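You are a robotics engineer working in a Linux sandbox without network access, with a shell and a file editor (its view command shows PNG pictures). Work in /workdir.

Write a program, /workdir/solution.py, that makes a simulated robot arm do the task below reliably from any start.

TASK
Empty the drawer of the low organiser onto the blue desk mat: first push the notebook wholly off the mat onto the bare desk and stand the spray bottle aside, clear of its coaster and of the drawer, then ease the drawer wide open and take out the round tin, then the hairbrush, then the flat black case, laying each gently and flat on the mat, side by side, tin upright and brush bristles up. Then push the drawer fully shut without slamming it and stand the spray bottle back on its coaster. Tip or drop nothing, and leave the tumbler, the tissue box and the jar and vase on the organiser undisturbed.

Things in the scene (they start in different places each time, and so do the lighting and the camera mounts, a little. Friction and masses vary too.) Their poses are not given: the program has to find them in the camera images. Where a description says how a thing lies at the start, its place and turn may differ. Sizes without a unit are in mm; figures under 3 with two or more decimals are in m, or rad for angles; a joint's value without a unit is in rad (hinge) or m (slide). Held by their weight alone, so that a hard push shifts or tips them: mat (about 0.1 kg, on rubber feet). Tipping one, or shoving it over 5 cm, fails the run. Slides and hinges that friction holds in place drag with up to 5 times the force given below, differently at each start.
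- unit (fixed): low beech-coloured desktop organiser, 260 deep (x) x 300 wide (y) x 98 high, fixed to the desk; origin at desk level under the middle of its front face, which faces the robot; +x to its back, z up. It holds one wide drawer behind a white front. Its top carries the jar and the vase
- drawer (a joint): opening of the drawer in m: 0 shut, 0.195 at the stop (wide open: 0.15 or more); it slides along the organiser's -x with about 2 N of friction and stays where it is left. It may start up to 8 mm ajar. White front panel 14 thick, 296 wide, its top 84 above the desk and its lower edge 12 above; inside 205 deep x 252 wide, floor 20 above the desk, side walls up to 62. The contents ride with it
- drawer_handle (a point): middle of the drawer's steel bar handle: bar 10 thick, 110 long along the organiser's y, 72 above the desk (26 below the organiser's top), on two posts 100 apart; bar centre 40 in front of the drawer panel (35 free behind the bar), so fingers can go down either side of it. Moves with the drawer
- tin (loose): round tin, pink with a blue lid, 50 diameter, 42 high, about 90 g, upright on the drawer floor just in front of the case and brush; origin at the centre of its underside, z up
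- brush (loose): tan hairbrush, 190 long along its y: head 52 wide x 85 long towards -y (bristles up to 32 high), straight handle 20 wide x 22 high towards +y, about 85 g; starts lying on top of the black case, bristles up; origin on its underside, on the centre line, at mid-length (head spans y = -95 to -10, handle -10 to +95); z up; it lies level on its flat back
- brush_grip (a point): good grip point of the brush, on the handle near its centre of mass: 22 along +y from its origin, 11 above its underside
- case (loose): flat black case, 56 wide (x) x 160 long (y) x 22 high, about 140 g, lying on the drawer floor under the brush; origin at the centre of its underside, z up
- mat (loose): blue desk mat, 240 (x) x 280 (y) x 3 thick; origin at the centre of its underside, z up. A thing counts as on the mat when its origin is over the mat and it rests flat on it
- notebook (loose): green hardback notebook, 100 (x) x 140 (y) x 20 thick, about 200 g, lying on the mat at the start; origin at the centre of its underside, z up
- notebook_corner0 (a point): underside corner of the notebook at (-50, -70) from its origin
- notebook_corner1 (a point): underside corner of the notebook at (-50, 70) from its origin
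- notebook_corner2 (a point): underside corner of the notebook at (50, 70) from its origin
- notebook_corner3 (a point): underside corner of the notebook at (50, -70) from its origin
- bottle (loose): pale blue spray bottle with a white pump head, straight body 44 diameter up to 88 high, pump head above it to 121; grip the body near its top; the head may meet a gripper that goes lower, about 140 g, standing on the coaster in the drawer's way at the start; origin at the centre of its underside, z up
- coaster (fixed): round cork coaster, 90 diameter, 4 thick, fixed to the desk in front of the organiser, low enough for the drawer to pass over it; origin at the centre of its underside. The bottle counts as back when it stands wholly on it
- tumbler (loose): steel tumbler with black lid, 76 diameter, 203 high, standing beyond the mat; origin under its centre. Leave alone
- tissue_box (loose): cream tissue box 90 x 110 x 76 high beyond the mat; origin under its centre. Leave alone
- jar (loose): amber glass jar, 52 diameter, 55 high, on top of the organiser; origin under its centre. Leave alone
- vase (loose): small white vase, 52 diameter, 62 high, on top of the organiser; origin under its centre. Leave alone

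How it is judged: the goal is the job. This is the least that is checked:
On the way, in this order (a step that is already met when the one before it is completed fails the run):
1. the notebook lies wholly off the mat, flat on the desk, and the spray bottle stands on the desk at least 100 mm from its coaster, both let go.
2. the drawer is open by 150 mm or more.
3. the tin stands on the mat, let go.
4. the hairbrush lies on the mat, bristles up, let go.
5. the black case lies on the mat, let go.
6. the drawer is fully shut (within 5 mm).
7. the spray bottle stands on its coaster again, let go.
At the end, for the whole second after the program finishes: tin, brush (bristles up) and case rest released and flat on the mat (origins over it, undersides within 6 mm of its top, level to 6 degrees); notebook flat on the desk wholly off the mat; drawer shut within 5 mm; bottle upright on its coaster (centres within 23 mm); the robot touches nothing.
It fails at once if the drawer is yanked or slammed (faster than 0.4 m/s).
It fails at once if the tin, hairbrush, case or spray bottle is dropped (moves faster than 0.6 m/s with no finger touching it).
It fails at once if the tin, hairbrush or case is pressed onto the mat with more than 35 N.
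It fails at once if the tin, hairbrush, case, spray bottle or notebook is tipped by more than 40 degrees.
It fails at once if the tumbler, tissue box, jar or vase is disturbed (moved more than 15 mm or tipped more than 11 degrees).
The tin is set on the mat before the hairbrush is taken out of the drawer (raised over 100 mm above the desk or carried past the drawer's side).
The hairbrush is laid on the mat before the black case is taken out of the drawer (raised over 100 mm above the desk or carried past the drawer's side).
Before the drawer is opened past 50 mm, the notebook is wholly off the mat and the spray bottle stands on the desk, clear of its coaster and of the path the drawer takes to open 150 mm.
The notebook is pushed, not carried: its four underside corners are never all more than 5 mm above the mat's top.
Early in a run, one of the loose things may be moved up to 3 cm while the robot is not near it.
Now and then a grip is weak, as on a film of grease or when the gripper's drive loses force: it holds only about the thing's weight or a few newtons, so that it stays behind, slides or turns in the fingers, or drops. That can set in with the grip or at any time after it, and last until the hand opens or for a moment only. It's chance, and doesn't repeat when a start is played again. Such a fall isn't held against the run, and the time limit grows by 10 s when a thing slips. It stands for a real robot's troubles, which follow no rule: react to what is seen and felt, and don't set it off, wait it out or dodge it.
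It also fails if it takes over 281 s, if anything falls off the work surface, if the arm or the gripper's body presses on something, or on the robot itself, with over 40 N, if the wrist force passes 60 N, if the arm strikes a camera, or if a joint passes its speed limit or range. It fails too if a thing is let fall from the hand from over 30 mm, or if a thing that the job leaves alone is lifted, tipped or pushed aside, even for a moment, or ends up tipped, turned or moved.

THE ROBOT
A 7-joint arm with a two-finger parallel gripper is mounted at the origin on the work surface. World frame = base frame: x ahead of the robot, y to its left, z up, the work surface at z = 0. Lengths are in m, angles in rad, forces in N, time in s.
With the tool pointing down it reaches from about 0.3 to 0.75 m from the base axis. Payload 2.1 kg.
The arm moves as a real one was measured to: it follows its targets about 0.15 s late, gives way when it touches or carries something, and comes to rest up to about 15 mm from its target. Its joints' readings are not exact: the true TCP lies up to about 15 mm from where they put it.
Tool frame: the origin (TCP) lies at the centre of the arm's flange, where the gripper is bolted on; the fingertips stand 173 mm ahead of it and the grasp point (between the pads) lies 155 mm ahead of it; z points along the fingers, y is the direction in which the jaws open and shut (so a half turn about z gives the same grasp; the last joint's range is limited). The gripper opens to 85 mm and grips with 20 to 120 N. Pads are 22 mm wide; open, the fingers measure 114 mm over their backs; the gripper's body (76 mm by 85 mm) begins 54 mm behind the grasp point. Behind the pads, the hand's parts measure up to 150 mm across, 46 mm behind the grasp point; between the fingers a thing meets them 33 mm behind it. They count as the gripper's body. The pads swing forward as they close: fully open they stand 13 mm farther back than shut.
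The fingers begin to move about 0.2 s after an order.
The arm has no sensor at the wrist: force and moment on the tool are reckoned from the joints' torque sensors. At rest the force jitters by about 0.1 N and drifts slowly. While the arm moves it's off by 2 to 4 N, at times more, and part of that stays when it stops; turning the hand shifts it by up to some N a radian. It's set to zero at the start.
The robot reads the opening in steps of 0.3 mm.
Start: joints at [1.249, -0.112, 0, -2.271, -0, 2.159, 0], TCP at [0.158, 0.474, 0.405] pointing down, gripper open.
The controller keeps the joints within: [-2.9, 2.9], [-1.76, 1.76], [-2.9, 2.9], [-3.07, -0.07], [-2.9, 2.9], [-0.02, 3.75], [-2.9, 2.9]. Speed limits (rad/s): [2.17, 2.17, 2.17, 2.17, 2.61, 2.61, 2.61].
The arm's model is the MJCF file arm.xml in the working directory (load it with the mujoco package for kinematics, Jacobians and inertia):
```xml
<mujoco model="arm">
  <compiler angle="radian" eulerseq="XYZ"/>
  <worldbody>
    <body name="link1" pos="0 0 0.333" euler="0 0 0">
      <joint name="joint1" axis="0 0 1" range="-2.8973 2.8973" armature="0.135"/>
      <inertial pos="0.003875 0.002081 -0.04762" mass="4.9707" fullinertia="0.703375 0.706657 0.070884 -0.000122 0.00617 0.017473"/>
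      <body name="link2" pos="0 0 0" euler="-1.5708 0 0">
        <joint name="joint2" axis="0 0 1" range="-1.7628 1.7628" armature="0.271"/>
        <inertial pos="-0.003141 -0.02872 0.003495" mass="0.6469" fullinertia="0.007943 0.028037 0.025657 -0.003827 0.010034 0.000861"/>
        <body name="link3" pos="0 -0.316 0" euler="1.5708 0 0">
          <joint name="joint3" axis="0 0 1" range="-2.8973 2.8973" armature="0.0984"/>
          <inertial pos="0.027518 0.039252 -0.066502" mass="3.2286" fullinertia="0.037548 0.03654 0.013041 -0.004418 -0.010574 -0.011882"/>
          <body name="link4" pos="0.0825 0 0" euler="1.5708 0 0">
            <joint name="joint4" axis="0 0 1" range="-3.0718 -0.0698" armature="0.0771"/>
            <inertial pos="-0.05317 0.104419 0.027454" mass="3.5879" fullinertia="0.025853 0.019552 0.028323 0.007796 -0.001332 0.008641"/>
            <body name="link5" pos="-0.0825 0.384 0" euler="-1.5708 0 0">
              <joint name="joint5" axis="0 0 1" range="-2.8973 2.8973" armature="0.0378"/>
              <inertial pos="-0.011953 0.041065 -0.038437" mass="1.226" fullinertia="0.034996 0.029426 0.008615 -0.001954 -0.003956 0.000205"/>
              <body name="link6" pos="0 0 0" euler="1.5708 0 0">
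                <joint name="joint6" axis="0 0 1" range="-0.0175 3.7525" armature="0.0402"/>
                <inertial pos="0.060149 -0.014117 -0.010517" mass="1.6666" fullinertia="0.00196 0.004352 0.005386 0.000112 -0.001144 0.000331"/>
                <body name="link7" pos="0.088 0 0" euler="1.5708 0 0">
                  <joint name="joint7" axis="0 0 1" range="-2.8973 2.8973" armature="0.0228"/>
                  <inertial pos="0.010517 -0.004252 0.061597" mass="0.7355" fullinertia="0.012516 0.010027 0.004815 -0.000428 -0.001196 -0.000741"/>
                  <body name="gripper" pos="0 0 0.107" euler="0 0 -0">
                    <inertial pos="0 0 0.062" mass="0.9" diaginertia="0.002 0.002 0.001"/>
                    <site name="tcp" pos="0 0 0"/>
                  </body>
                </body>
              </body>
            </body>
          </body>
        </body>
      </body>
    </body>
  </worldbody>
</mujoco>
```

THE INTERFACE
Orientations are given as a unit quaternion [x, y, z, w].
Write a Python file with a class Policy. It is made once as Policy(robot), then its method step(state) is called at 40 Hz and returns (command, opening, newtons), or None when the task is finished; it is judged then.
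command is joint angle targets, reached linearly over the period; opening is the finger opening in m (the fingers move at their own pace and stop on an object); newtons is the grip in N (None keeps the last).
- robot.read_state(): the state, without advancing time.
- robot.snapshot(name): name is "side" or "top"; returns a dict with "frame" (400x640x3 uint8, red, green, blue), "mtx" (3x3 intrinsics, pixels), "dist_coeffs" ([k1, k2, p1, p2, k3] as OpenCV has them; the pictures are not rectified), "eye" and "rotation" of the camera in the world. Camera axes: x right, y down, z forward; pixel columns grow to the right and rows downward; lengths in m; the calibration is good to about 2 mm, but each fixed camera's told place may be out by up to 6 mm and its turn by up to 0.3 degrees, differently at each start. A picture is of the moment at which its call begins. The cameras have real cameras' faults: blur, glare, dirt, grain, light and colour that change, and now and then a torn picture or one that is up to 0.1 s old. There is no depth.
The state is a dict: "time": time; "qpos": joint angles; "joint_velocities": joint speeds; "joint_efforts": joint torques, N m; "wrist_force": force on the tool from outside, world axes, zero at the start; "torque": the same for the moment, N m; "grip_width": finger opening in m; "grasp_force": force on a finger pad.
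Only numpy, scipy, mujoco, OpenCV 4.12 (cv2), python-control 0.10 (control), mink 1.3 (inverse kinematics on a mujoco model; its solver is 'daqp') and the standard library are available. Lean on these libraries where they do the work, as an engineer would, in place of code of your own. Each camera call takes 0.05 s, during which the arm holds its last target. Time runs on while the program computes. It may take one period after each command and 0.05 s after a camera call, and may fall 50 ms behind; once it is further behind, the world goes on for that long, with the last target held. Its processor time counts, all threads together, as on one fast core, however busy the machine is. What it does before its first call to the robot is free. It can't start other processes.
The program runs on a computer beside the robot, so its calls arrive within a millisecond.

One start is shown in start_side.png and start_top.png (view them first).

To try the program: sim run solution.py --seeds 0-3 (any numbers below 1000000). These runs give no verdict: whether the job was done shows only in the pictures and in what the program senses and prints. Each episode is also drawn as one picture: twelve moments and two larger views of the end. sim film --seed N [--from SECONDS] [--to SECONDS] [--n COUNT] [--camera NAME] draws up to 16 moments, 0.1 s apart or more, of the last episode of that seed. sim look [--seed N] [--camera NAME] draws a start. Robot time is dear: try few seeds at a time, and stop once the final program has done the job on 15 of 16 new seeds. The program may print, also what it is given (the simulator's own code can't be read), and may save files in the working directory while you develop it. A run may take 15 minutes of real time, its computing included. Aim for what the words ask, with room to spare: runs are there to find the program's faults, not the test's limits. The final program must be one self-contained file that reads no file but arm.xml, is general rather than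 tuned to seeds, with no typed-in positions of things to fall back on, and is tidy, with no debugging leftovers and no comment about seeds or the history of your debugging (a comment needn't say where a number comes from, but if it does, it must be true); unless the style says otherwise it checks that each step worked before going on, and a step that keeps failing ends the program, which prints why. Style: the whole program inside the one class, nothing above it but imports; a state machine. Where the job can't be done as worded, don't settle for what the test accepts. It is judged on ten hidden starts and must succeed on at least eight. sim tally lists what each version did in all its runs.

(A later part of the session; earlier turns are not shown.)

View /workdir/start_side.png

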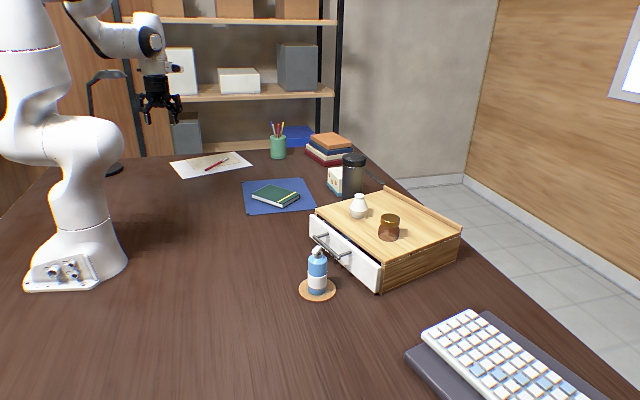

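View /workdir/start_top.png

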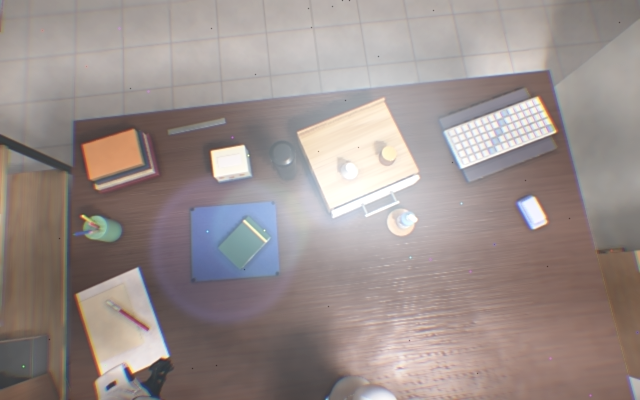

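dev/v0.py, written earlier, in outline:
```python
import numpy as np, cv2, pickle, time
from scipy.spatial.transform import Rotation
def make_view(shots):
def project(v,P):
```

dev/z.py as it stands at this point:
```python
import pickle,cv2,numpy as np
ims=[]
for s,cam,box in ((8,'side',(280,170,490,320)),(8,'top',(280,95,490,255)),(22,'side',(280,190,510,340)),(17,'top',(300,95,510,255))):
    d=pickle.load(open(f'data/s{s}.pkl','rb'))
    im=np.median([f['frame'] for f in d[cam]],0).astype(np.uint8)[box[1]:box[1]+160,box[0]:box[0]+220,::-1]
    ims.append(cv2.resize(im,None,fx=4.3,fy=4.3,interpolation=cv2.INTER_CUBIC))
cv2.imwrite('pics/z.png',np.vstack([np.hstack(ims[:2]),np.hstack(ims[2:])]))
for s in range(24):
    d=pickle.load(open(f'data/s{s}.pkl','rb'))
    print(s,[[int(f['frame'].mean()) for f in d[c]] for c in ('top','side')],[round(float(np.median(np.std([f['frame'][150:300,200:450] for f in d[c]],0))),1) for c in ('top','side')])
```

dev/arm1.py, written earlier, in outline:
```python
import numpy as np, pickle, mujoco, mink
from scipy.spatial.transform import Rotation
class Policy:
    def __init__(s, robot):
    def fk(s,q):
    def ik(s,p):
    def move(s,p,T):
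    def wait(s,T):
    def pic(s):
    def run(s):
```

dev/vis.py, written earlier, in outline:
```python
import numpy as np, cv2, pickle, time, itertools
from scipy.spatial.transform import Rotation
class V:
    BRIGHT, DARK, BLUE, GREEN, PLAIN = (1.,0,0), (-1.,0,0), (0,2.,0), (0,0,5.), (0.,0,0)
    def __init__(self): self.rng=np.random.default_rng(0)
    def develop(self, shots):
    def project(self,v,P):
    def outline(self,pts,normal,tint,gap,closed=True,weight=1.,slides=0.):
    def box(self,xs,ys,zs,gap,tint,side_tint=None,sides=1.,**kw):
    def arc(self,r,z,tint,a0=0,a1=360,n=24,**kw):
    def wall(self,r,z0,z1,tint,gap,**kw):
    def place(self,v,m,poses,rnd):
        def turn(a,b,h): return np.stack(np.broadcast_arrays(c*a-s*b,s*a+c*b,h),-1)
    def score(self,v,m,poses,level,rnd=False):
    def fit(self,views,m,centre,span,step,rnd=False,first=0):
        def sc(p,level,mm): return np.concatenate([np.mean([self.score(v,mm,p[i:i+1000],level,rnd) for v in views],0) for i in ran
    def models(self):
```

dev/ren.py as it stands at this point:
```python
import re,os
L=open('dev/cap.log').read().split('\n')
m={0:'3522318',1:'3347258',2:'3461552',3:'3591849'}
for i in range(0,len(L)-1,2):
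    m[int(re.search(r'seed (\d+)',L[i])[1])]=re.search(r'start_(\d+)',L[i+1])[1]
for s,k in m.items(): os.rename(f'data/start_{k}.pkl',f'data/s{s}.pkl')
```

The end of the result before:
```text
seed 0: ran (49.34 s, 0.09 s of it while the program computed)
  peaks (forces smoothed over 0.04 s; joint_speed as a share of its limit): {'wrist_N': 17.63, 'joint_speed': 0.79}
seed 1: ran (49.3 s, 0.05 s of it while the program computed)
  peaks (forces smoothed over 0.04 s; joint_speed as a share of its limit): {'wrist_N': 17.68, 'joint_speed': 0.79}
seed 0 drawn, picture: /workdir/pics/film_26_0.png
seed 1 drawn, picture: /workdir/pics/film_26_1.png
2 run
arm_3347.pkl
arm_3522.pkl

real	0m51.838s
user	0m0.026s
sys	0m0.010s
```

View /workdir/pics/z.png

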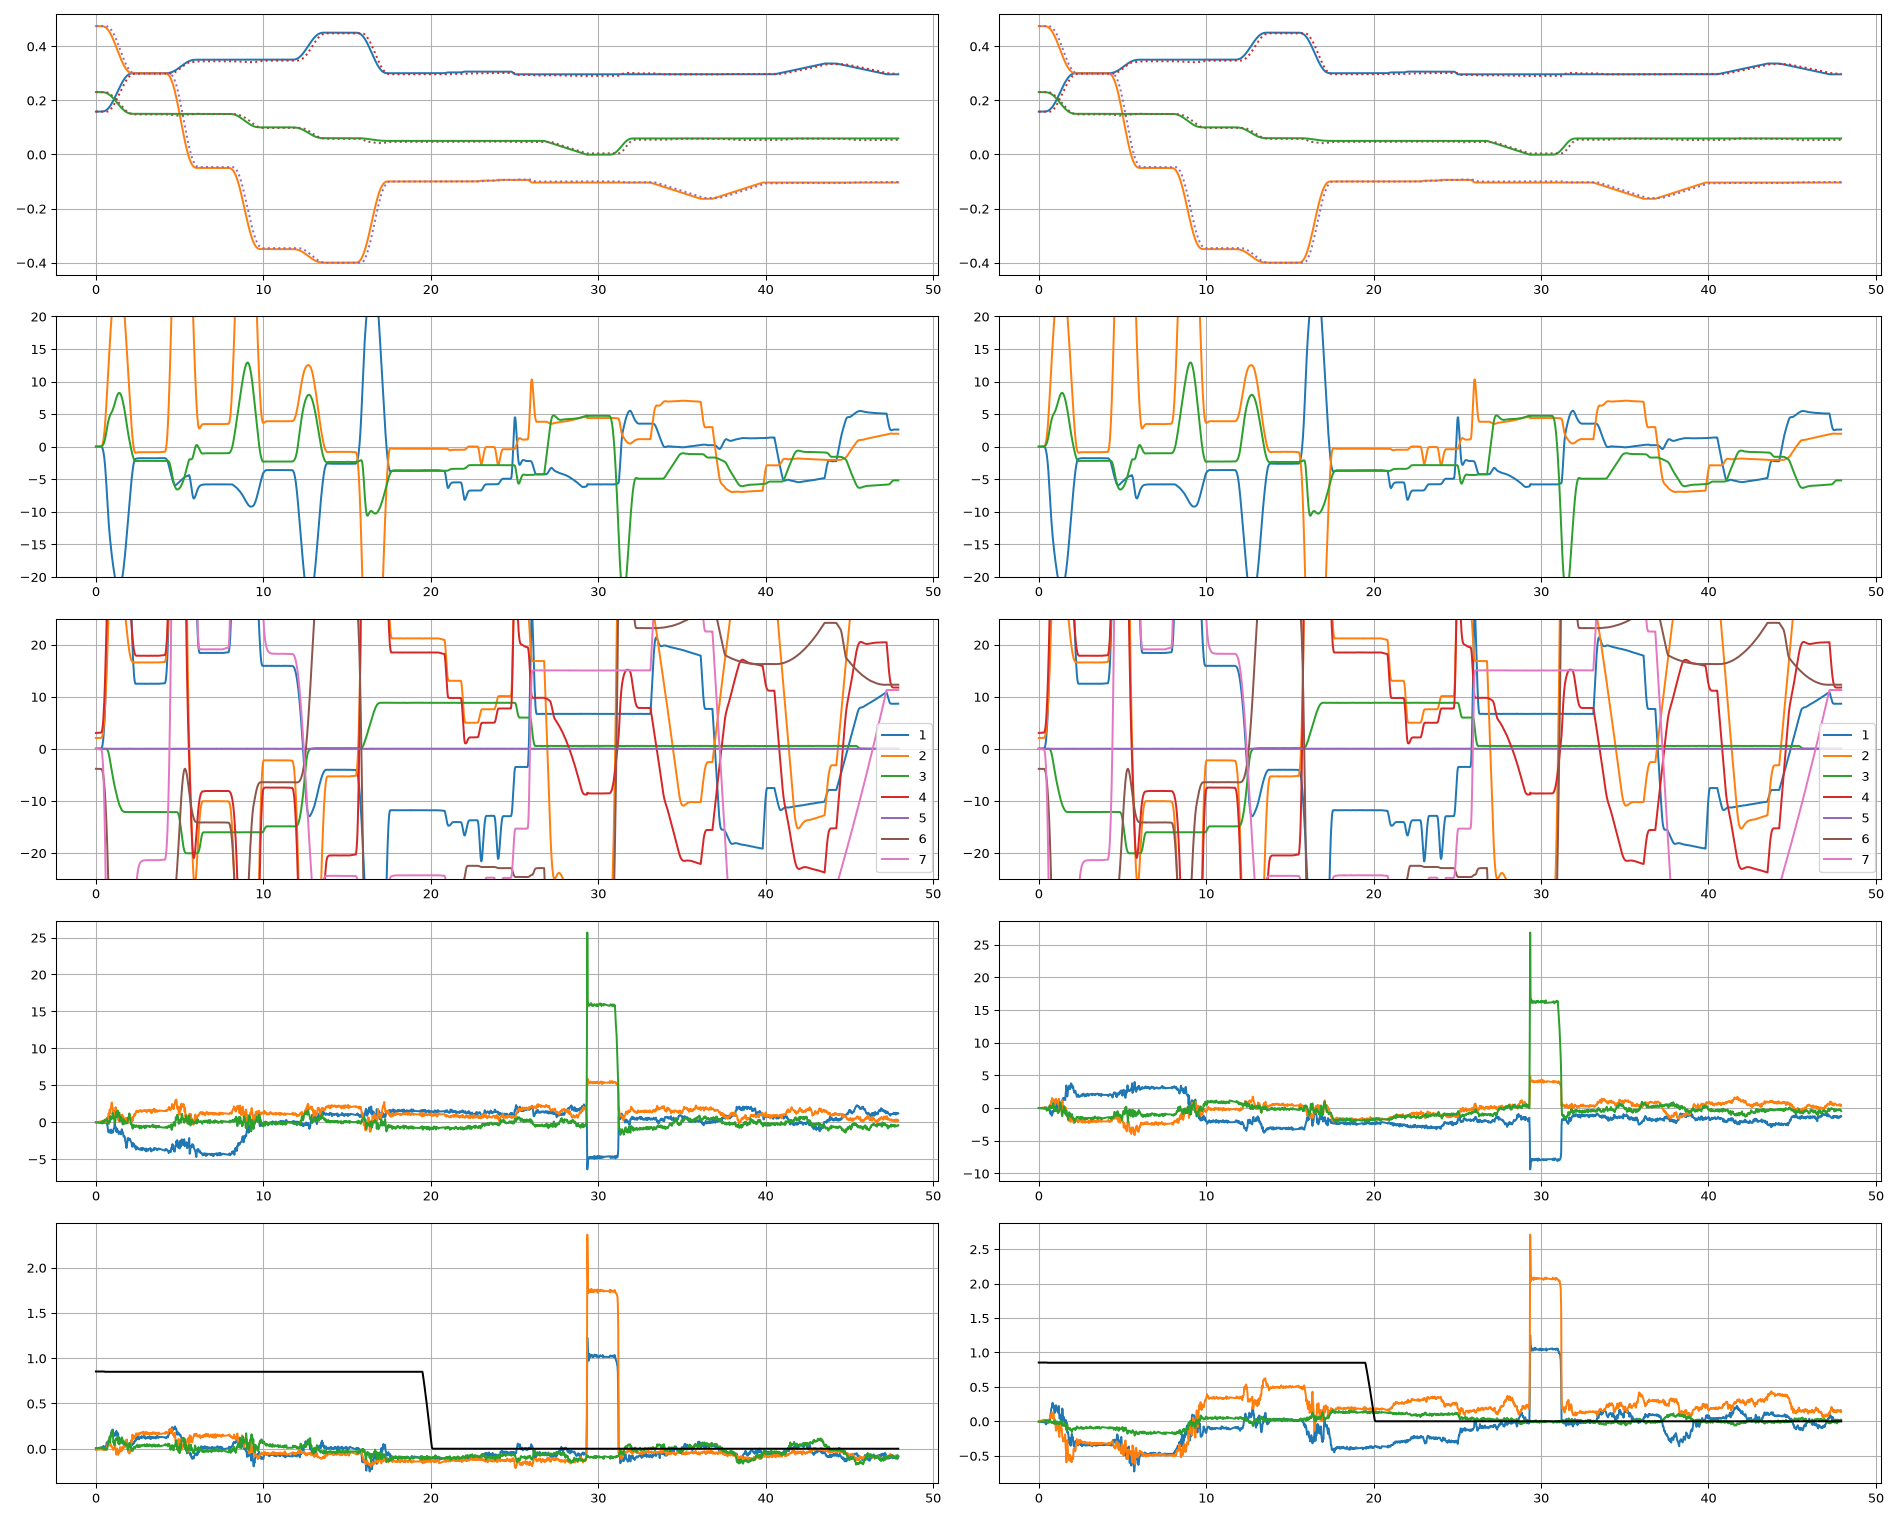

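```bash
cd /workdir; cat > dev/idn.py <<'E'
import pickle,numpy as np,mujoco
from scipy.signal import savgol_filter as sg
np.set_printoptions(precision=3,suppress=True,linewidth=200)
L,_=pickle.load(open('data/arm_3522.pkl','rb')); g=lambda k:np.array([l[k] for l in L]); t=g('time'); q=g('qpos'); c=g('cmd'); F=g('wrist_force')
m=mujoco.MjModel.from_xml_path('arm.xml'); m.opt.gravity[:]=0; m.opt.disableflags|=mujoco.mjtDisableBit.mjDSBL_CONSTRAINT; d=mujoco.MjData(m)
v=sg(q,5,3,1,.025,axis=0); a=sg(q,7,3,2,.025,axis=0)
ok=np.ones(len(t),bool)
for i in np.where(np.diff(t)>.026)[0]: ok[max(0,i-5):i+6]=0
ok&=np.abs(F[:,2])<4
for delay in (.025,.04,.05,.065,.08,.1):
    cd=np.array([np.interp(t-delay,t,c[:,j]) for j in range(7)]).T
    A=[];b=[]
    for i in np.where(ok)[0]:
        d.qpos[:]=q[i]; d.qvel[:]=v[i]; d.qacc[:]=a[i]; mujoco.mj_inverse(m,d); Jp=np.zeros((3,7));Jr=Jp.copy(); mujoco.mj_jacSite(m,d,Jp,Jr,0)
        e=cd[i]-q[i]
        row=np.c_[np.diag(e),Jp.T@Jp@e,Jr.T@Jr@e,-np.diag(v[i]),-Jp.T@Jp@v[i],-Jr.T@Jr@v[i],-np.diag(np.sign(v[i]))]
        for j in range(7):
            if abs(v[i,j])>.015: A.append(row[j]); b.append(d.qfrc_inverse[j])
    A=np.array(A);b=np.array(b); x=np.linalg.lstsq(A,b,rcond=None)[0]
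    print(delay,np.std(A@x-b),np.std(b),'\n K',x[:9],'\n D',x[9:18],'\n f',x[18:])
E
python3 dev/idn.py
cat > dev/z.py <<'E'
import pickle,cv2,numpy as np,mujoco,sys
sys.path.insert(0,'dev'); from v0 import *
m=mujoco.MjModel.from_xml_path('arm.xml');d=mujoco.MjData(m)
rows=[]
for fn in ('data/arm_3522.pkl','data/arm_3347.pkl'):
  _,pics=pickle.load(open(fn,'rb'))
  for cam in ('side','top'):
    row=[]
    for q,w,sh in [pics[i] for i in (1,2,3,4,5,7)]:
        v=make_view(sh[cam]); d.qpos[:]=q; mujoco.mj_kinematics(m,d); R=d.site_xmat[0].reshape(3,3); p=d.site_xpos[0]
        tip=.173-.013*(w>.05)
        P=np.array([p+R@x for x in ([0,0,.11],[0,0,0],[0,w/2,tip],[0,-w/2,tip])]); uv=project(v,P); c=uv[0].round().astype(int)-50
        im=cv2.getRectSubPix(v['img'],(100,100),(c[0]+49.5,c[1]+49.5)); im=cv2.resize(np.clip(im[:,:,::-1],0,255).astype(np.uint8),None,fx=3.2,fy=3.2,interpolation=cv2.INTER_CUBIC)
        for x in uv: cv2.circle(im,tuple(((x-c+.5)*3.2).astype(int).tolist()),2,(0,255,0),-1)
        row.append(im)
    rows.append(np.hstack(row))
cv2.imwrite('pics/z.png',np.vstack(rows))
E
python3 dev/z.py
```

View /workdir/pics/z.png

```text
0.025 0.22204317000350365 0.3480472109476912 
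 K [44.979 12.587 24.454 14.93   0.     4.318  1.483 81.134  0.913] 
 D [7.977 2.781 5.764 3.7   0.    0.278 0.217 3.349 0.227] 
 f [0.481 0.244 0.038 0.278 0.    0.16  0.054]
0.04 0.23249215869357934 0.3480472109476912 
 K [49.394 10.847 27.121 16.665  0.     5.124  1.686 96.836  1.155] 
 D [8.032 2.374 5.388 3.902 0.    0.297 0.229 3.337 0.253] 
 f [0.532 0.216 0.087 0.311 0.    0.19  0.063]
0.05 0.2405026101400039 0.3480472109476912 
 K [ 52.498   9.296  29.163  18.064   0.      5.74    1.828 109.475   1.378] 
 D [8.03  2.072 5.093 4.065 0.    0.303 0.236 3.221 0.276] 
 f [0.568 0.191 0.124 0.337 0.    0.214 0.07 ]
0.065 0.25241038540553057 0.3480472109476912 
 K [ 56.06    6.755  31.85   20.289  -0.      6.596   1.999 128.133   1.767] 
 D [7.773 1.634 4.489 4.267 0.    0.285 0.235 2.614 0.311] 
 f [0.611 0.151 0.18  0.378 0.    0.249 0.081]
0.08 0.2654664024480422 0.3480472109476912 
 K [ 58.246   3.83   34.248  22.795   0.      7.376   2.09  147.193   2.259] 
 D [ 7.272  1.213  3.794  4.446 -0.     0.235  0.22   1.5    0.347] 
 f [0.641 0.105 0.235 0.42  0.    0.283 0.091]
0.1 0.2833078886275834 0.3480472109476912 
 K [ 56.758  -0.022  35.831  25.86   -0.      7.985   1.946 167.261   2.972] 
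 D [ 6.104  0.76   2.855  4.495  0.     0.113  0.169 -0.852  0.379] 
 f [0.635 0.043 0.288 0.467 0.    0.316 0.101]
```

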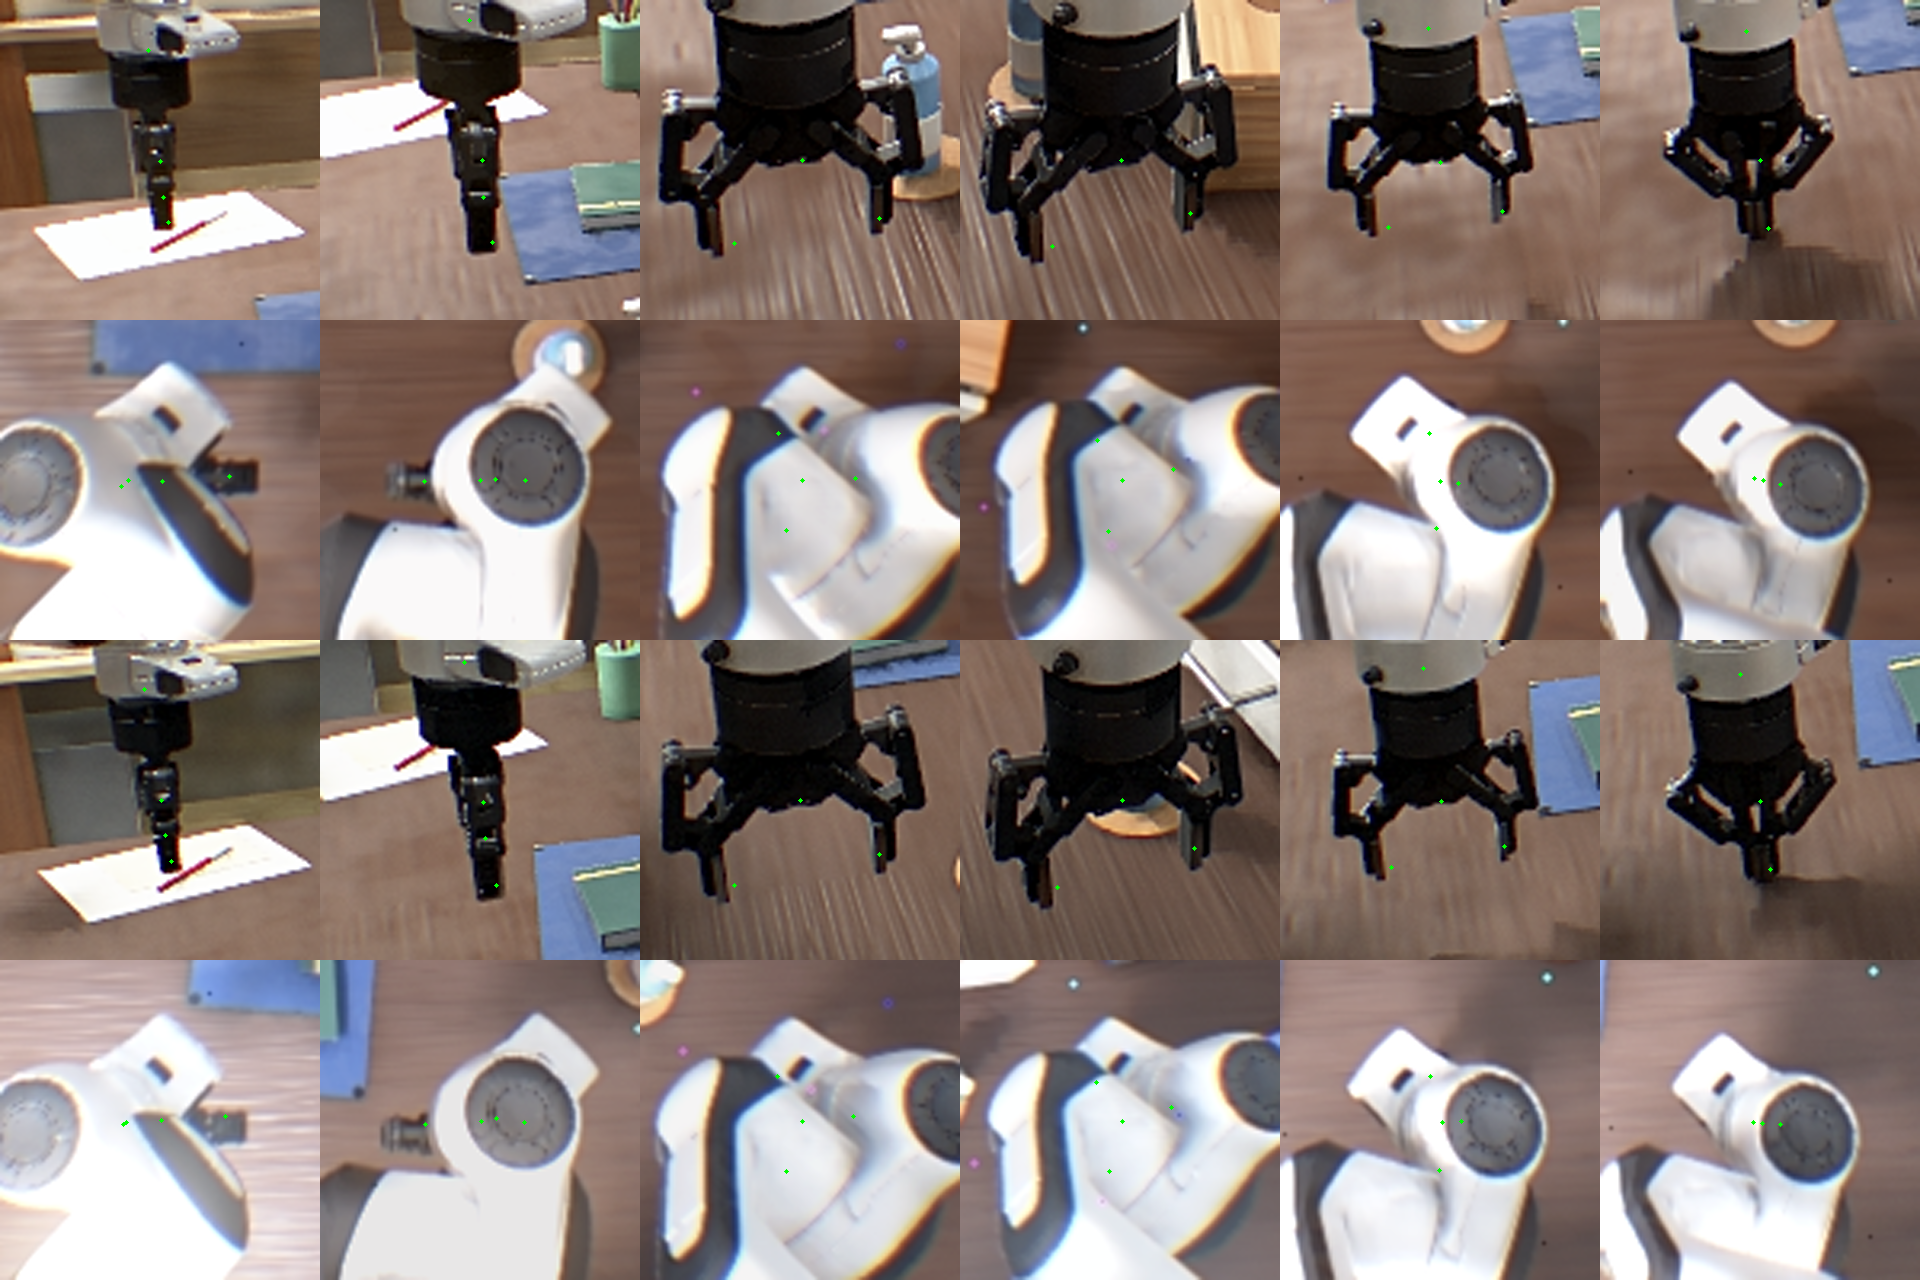

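```bash
cd /workdir; cat > dev/plant.py <<'E'
import pickle,numpy as np,mujoco
np.set_printoptions(precision=3,suppress=True,linewidth=200)
class Plant:
    def __init__(s,x,q0):
        s.m=m=mujoco.MjModel.from_xml_path('/workdir/arm.xml'); m.opt.gravity[:]=0; m.opt.timestep=.005; m.opt.integrator=mujoco.mjtIntegrator.mjINT_IMPLICITFAST
        m.dof_frictionloss[:]=x[:7]; m.dof_solimp[:,:2]=.9999; m.dof_solref[:,0]=.01; s.d=mujoco.MjData(m); s.d.qpos[:]=q0
        s.K=np.array([40,30,50,25,35,25,10.])*x[7]; m.dof_damping[:]=np.array([4,6,5,5,3,2,1.])*x[8]
        s.Kx=np.repeat([400*x[9],15*x[10]],3); s.Dx=np.repeat([37*x[11],2*x[12]],3); s.delay=x[13]; s.J=np.zeros((6,7)); mujoco.mj_forward(m,s.d)
    def sub(s,c):
        d=s.d; mujoco.mj_jacSite(s.m,d,s.J[:3],s.J[3:],0); e=c-d.qpos
        d.qfrc_applied[:]=s.K*e+s.J.T@(s.Kx*(s.J@e)-s.Dx*(s.J@d.qvel))+d.qfrc_bias; mujoco.mj_step(s.m,d)
if __name__=='__main__':
    from scipy.optimize import least_squares
    L,_=pickle.load(open('data/arm_3522.pkl','rb')); g=lambda k:np.array([l[k] for l in L]); t=g('time'); q=g('qpos'); c=g('cmd')
    def res(x):
        out=[]
        for a,b in ((0,27),(32.9,48)):
            i=(t>=a)&(t<=b); p=Plant(x,q[i][0]); T=np.arange(t[i][0],b,.005); C=np.array([np.interp(T-p.delay,t+.025,c[:,j]) for j in range(7)]).T; Q=[]
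            for cc in C: Q.append(p.d.qpos.copy()); p.sub(cc)
            Q=np.array(Q); out.append((np.array([np.interp(t[i],T,Q[:,j]) for j in range(7)]).T-q[i]).ravel())
        return np.concatenate(out)*1e3
    x0=np.array([.8,.8,.8,.8,.8,.5,.4,1,1,1,1,1,1,.02])
    r=least_squares(res,x0,bounds=(1e-4,10),diff_step=1e-2,max_nfev=25,x_scale=x0); print(r.x,np.std(res(x0)),np.std(r.fun)); np.save('data/plant.npy',r.x)
E
time python3 dev/plant.py
```

```text
[0.958 1.195 0.806 0.558 2.551 0.886 0.439 1.023 1.265 1.755 0.753 0.984 0.741 0.058] 9.530874757034063 3.7424156516628693

real	0m15.412s
user	0m23.354s
sys	0m0.093s
```

```bash
cd /workdir; cat > dev/tune.py <<'E'
import sys; sys.path.insert(0,'dev')
from plant import *; import arm1, collections
import matplotlib; matplotlib.use('Agg'); import matplotlib.pyplot as P
x=np.load('data/plant.npy'); x[4]=.8
def trial(ff,kp,ki,e0,lag=6,fs=1.):
    o=arm1.Policy(None); q0=np.array([1.249,-.112,0,-2.271,0,2.159,0]); xx=x.copy(); xx[:7]*=fs; p=Plant(xx,q0); o.cfg.update(q0); o.ref=o.fk(q0)
    def run():
        for pp,T in (((.4,.2,.15,0),2),((.4,.2,.03,0),1.5),((.25,.2,.03,0),3),((.25,.2,.15,0),1),((.5,-.2,.15,1.57),2.5),((.5,-.2,.05,1.57),1.5),((.503,-.2,.05,1.57),.4)):
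            yield from o.move(pp,T); yield from o.wait(.8)
        for i in range(80): o.ref[2]-=.01/40; yield
        yield from o.wait(.8)
        for i in range(80): o.ref[1]-=.01/40; yield
        yield from o.wait(.8)
    H=collections.deque([q0]*12,12); PH=collections.deque([o.ref.copy()]*12,12); I=np.zeros(7); C=[q0]*5; E=[]; J=np.zeros((6,7)); fr=np.array([.96,1.2,.8,.56,.8,.89,.44])
    for _ in run():
        q=p.d.qpos.copy(); H.append(o.ik(o.ref)); PH.append(o.ref.copy()); e=H[-1-lag]-q; pos=o.fk(q); mujoco.mj_comPos(o.m,o.d); mujoco.mj_jacSite(o.m,o.d,J[:3],J[3:],0)
        K=np.diag([40,30,50,25,35,25,10.])+J.T@np.diag([700]*3+[12]*3)@J
        v=(H[-1]-H[-2])*40; I+=ki*e/40*(np.abs(v).max()<.25); I*=.995
        c=H[-1]+kp*np.clip(e,-.01,.01)+I+np.linalg.solve(K,ff*fr*np.clip((H[-3]-H[-4])*40/.008+e/e0,-1,1))
        C.append(c); E.append(np.r_[(pos-PH[-1-lag])[:3]*1e3,np.degrees(np.arccos(-o.d.site_xmat[0][8])),np.degrees(pos[3]-PH[-1-lag][3])])
        for k in range(5):
            u=len(C)-2+(k*.005-p.delay)/.025; i=int(u); p.sub(C[i]+(u-i)*(C[i+1]-C[i]))
    return np.array(E)
f,ax=P.subplots(8,1,figsize=(18,18))
for a,k in zip(ax,((0,0,0,1),(0,1,5,1),(.9,0,0,.003),(.9,.5,2,.003),(.9,.5,2,.003,7),(.9,.5,2,.003,7,.7),(.9,.5,2,.003,7,1.3),(.9,.5,2,.003,8))):
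    a.plot(np.arange(len(E:=trial(*k)))/40,E); a.set_ylim(-8,8); a.grid(); a.set_title(str(k))
P.tight_layout(); P.savefig('pics/z.png',dpi=90)
E
python3 dev/tune.py
```

View /workdir/pics/z.png

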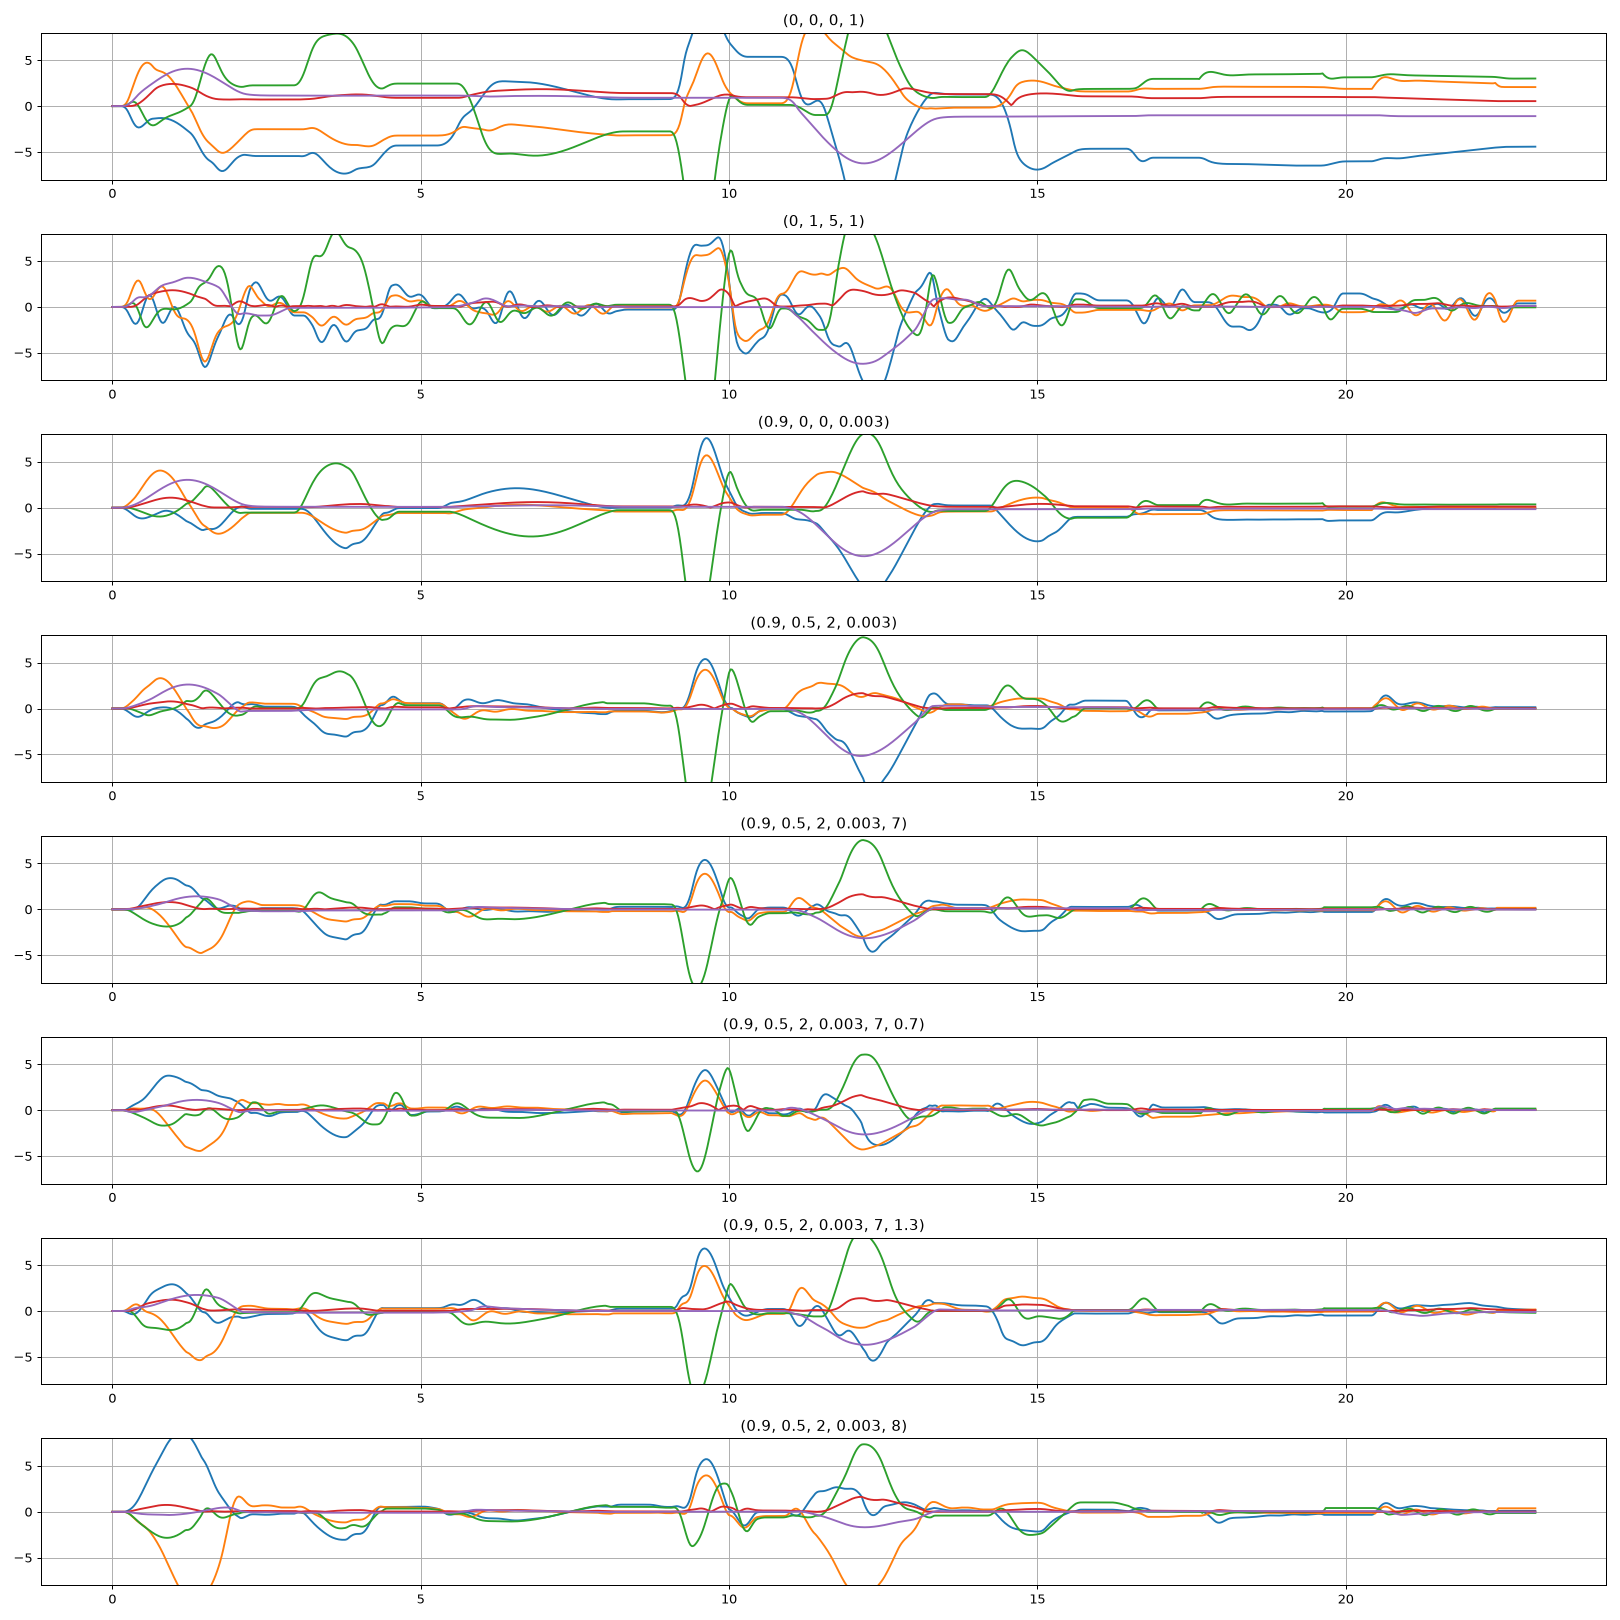

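```bash
cd /workdir; cat > dev/st.py <<'E'
import sys; sys.path.insert(0,'dev')
from vis import *
o=V(); o.models(); np.set_printoptions(precision=3,suppress=True,linewidth=200)
tum=np.vstack([o.arc(.038,.203,(-.5,1.5,0),n=24),o.wall(.036,.02,.2,(0,1.5,0),.015)])
tis=o.box((-.045,.045),(-.055,.055),(0,.076),.01,(.7,.7,0),sides=.6)
jar=np.vstack([o.arc(.023,.055,o.PLAIN,n=20),o.wall(.026,0,.04,o.DARK,.006),o.arc(.026,0,o.DARK,90,270,8)])
vase=np.vstack([o.arc(.012,.062,o.BLUE,-90,90,n=6),o.wall(.026,.01,.03,o.BLUE,.005),o.arc(.026,.02,o.BLUE,0,360,16)])
lips={};labs={};ims=[]
for s in range(24):
    d=pickle.load(open(f'data/s{s}.pkl','rb')); vs=[o.develop(d[c]) for c in ('top','side')]
    u,su=o.fit(vs,o.unit,(.6,0,0,0,.004),(.2,.45,0,.6,0),(.02,.02,1,.12,1))
    m,sm=o.fit(vs,o.mat,(.5,0,0,0,0),(.25,.5,0,.6,0),(.02,.02,1,.15,1))
    Ru=Rotation.from_euler('z',u[3]); Rm=Rotation.from_euler('z',m[3])
    t,st=o.fit(vs,tum,(m[0]+.25,m[1],0,0,0),(.13,.25,0,0,0),(.008,.008,1,1,1),True,1)
    b,sb=o.fit(vs,tis,(m[0]+.25,m[1],0,0,0),(.13,.25,0,1.6,0),(.012,.012,1,.2,1),False,1)
    j,sj=o.fit(vs,jar,(*(u[:3]+Ru.apply((.08,-.07,.098))),0,0),(.06,.06,0,0,0),(.005,.005,1,1,1),True,1)
    v,sv=o.fit(vs,vase,(*(u[:3]+Ru.apply((.08,.07,.098))),0,0),(.06,.06,0,0,0),(.005,.005,1,1,1),True,1)
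    print(s,'tum',t[:2],Rm.inv().apply(t[:3]-m[:3])[:2],'tis',Rm.inv().apply(b[:3]-m[:3])[:2],'jar',Ru.inv().apply(j[:3]-u[:3])[:2],'vase',Ru.inv().apply(v[:3]-u[:3])[:2],'slot',Ru.inv().apply(m[:3]+Rm.apply((0,-.09,0))-u[:3])[:2],np.array([st,sb,sj,sv]))
    if s==11: continue
    for ci,vw in enumerate(vs):
        for h in (.108,.111,.114,.117,.12):
          for x in (.257,.26,.263,.266):
            mm=o.unit.copy(); i=np.abs(mm[:,2]-.11)<1e-4; mm[i,2]=h; mm[i,0]=x
            if s<10: lips.setdefault((ci,h,x),[]).append(o.fit([vw],mm,u,(.02,.025,0,.03,.008),(.005,.005,1,.03,.005),False,1)[1])
    cc=u[:2]-.12*np.array([np.cos(u[3]),np.sin(u[3])])
    c,_=o.fit(vs[1:],o.coaster,(*cc,0,0,0),(.05,.1,0,0,0),(.006,.006,1,1,1),True,1)
    b,_=o.fit(vs[1:],o.bottle,(*c[:2],.004,0,0),(.03,.03,0,0,0),(.005,.005,1,1,1),True,1)
    a=np.arctan2(*(b[:2]-vs[1]['eye'][:2])[::-1]); n=np.array([np.cos(a),np.sin(a)])
    b[:2]+=n*((c[:2]-b[:2])@n)
    th,z=np.meshgrid(np.linspace(-.035,.035,71),np.linspace(.16,-.02,181)); dep=-np.sqrt(np.maximum(.022**2-th**2,0))
    P=np.stack([b[0]+dep*n[0]+th*n[1],b[1]+dep*n[1]-th*n[0],z+.004],-1); uu,ww=o.project(vs[1],P); ims.append(cv2.remap(vs[1]['img']*120/vs[1]['img'].mean(),uu,ww,cv2.INTER_CUBIC))
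for ci in (0,1): print(np.array([[np.mean(lips[ci,h,x]) for x in (.257,.26,.263,.266)] for h in (.108,.111,.114,.117,.12)]))
im=cv2.resize(np.clip(np.hstack([np.mean(ims,0)]+ims[:5])[:,:,::-1],0,255).astype(np.uint8),None,fx=4,fy=4,interpolation=cv2.INTER_CUBIC)
for z in range(0,150,10): cv2.putText(im,'-%d'%z,(0,(160-z)*4+6),0,.45,(0,255,0),1)
cv2.imwrite('pics/z.png',im)
E
OMP_NUM_THREADS=1 OPENBLAS_NUM_THREADS=1 python3 dev/st.py
```

View /workdir/pics/z.png

```text
0 tum [0.773 0.232] [ 0.267 -0.049] tis [ 0.239 -0.2  ] jar [ 0.064 -0.048] vase [0.073 0.088] slot [-0.158  0.318] [0.591 0.689 0.609 0.725]
1 tum [0.76  0.315] [0.23  0.178] tis [0.275 0.025] jar [ 0.074 -0.066] vase [0.08  0.092] slot [-0.082  0.303] [0.315 0.618 0.434 0.311]
2 tum [0.798 0.144] [ 0.248 -0.14 ] tis [ 0.216 -0.016] jar [ 0.077 -0.071] vase [0.053 0.058] slot [-0.132  0.337] [0.583 0.863 0.62  0.686]
3 tum [0.77  0.303] [0.207 0.2  ] tis [ 0.243 -0.019] jar [ 0.065 -0.071] vase [0.069 0.068] slot [0.002 0.304] [0.462 0.878 0.735 0.81 ]
4 tum [0.774 0.244] [0.298 0.087] tis [ 0.312 -0.029] jar [ 0.066 -0.07 ] vase [0.058 0.078] slot [-0.097  0.299] [0.513 0.967 0.661 0.849]
5 tum [0.792 0.096] [ 0.274 -0.055] tis [0.26  0.143] jar [ 0.073 -0.081] vase [0.047 0.085] slot [-0.026  0.252] [0.569 0.839 0.616 0.551]
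6 tum [0.797 0.084] [ 0.188 -0.108] tis [0.202 0.075] jar [ 0.069 -0.086] vase [0.065 0.078] slot [0.07  0.254] [0.529 0.862 0.612 0.735]
7 tum [0.78  0.238] [0.216 0.053] tis [ 0.216 -0.082] jar [ 0.063 -0.07 ] vase [0.066 0.074] slot [0.055 0.343] [0.623 0.943 0.604 0.574]
8 tum [0.728 0.143] [ 0.33  -0.058] tis [0.334 0.095] jar [ 0.06  -0.073] vase [0.066 0.082] slot [-0.229  0.284] [0.58  0.778 0.644 0.863]
9 tum [0.772 0.223] [0.182 0.035] tis [ 0.2   -0.081] jar [ 0.081 -0.059] vase [0.059 0.074] slot [-0.053  0.294] [0.455 0.644 0.523 0.447]
10 tum [0.719 0.14 ] [ 0.229 -0.096] tis [0.249 0.071] jar [ 0.058 -0.081] vase [0.07  0.055] slot [0.013 0.304] [0.504 0.726 0.591 0.665]
11 tum [0.722 0.289] [0.215 0.161] tis [0.27  0.006] jar [ 0.068 -0.078] vase [0.053 0.082] slot [-0.055  0.25 ] [0.448 0.515 0.388 0.321]
12 tum [0.796 0.315] [0.228 0.092] tis [ 0.304 -0.01 ] jar [ 0.075 -0.064] vase [0.055 0.087] slot [-0.078  0.267] [0.515 0.744 0.614 0.637]
13 tum [0.774 0.309] [0.165 0.19 ] tis [ 0.224 -0.056] jar [ 0.077 -0.088] vase [0.051 0.064] slot [0.036 0.263] [0.496 0.844 0.645 0.753]
14 tum [0.787 0.134] [ 0.2   -0.048] tis [0.206 0.106] jar [ 0.053 -0.081] vase [0.055 0.1  ] slot [-0.005  0.27 ] [0.485 0.756 0.506 0.554]
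15 tum [0.834 0.364] [0.232 0.209] tis [ 0.212 -0.009] jar [ 0.074 -0.073] vase [0.076 0.065] slot [0.05  0.303] [0.533 0.92  0.634 0.707]
16 tum [0.744 0.139] [ 0.26  -0.109] tis [0.251 0.065] jar [ 0.062 -0.059] vase [0.068 0.053] slot [-0.097  0.228] [0.596 0.87  0.584 0.791]
17 tum [0.76  0.268] [0.303 0.01 ] tis [ 0.319 -0.152] jar [ 0.074 -0.075] vase [0.076 0.07 ] slot [-0.183  0.332] [0.499 0.866 0.617 0.791]
18 tum [0.767 0.137] [ 0.181 -0.121] tis [0.237 0.005] jar [ 0.057 -0.075] vase [0.069 0.07 ] slot [-0.054  0.262] [0.492 0.559 0.531 0.693]
19 tum [0.744 0.097] [ 0.185 -0.049] tis [0.209 0.128] jar [ 0.066 -0.071] vase [0.069 0.078] slot [-0.037  0.261] [0.528 0.799 0.629 0.859]
20 tum [0.729 0.116] [ 0.309 -0.221] tis [ 0.375 -0.086] jar [ 0.068 -0.071] vase [0.052 0.057] slot [-0.177  0.373] [0.427 0.56  0.646 0.748]
21 tum [0.789 0.127] [ 0.285 -0.012] tis [0.275 0.154] jar [ 0.067 -0.06 ] vase [0.06  0.088] slot [-0.162  0.214] [0.536 0.624 0.465 0.53 ]
22 tum [0.779 0.134] [ 0.288 -0.117] tis [0.284 0.035] jar [ 0.062 -0.055] vase [0.068 0.081] slot [-0.052  0.427] [0.627 0.745 0.581 0.652]
23 tum [0.783 0.105] [ 0.246 -0.043] tis [0.227 0.107] jar [ 0.052 -0.056] vase [0.074 0.094] slot [-0.08   0.264] [0.481 0.722 0.615 0.609]
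[[1.019 1.036 1.05  1.072]
 [1.027 1.043 1.057 1.084]
 [1.032 1.048 1.07  1.093]
 [1.038 1.053 1.082 1.1  ]
 [1.044 1.067 1.091 1.103]]
[[0.846 0.869 0.884 0.891]
 [0.874 0.887 0.899 0.907]
 [0.891 0.904 0.91  0.904]
 [0.906 0.909 0.897 0.876]
 [0.907 0.89  0.865 0.84 ]]
```

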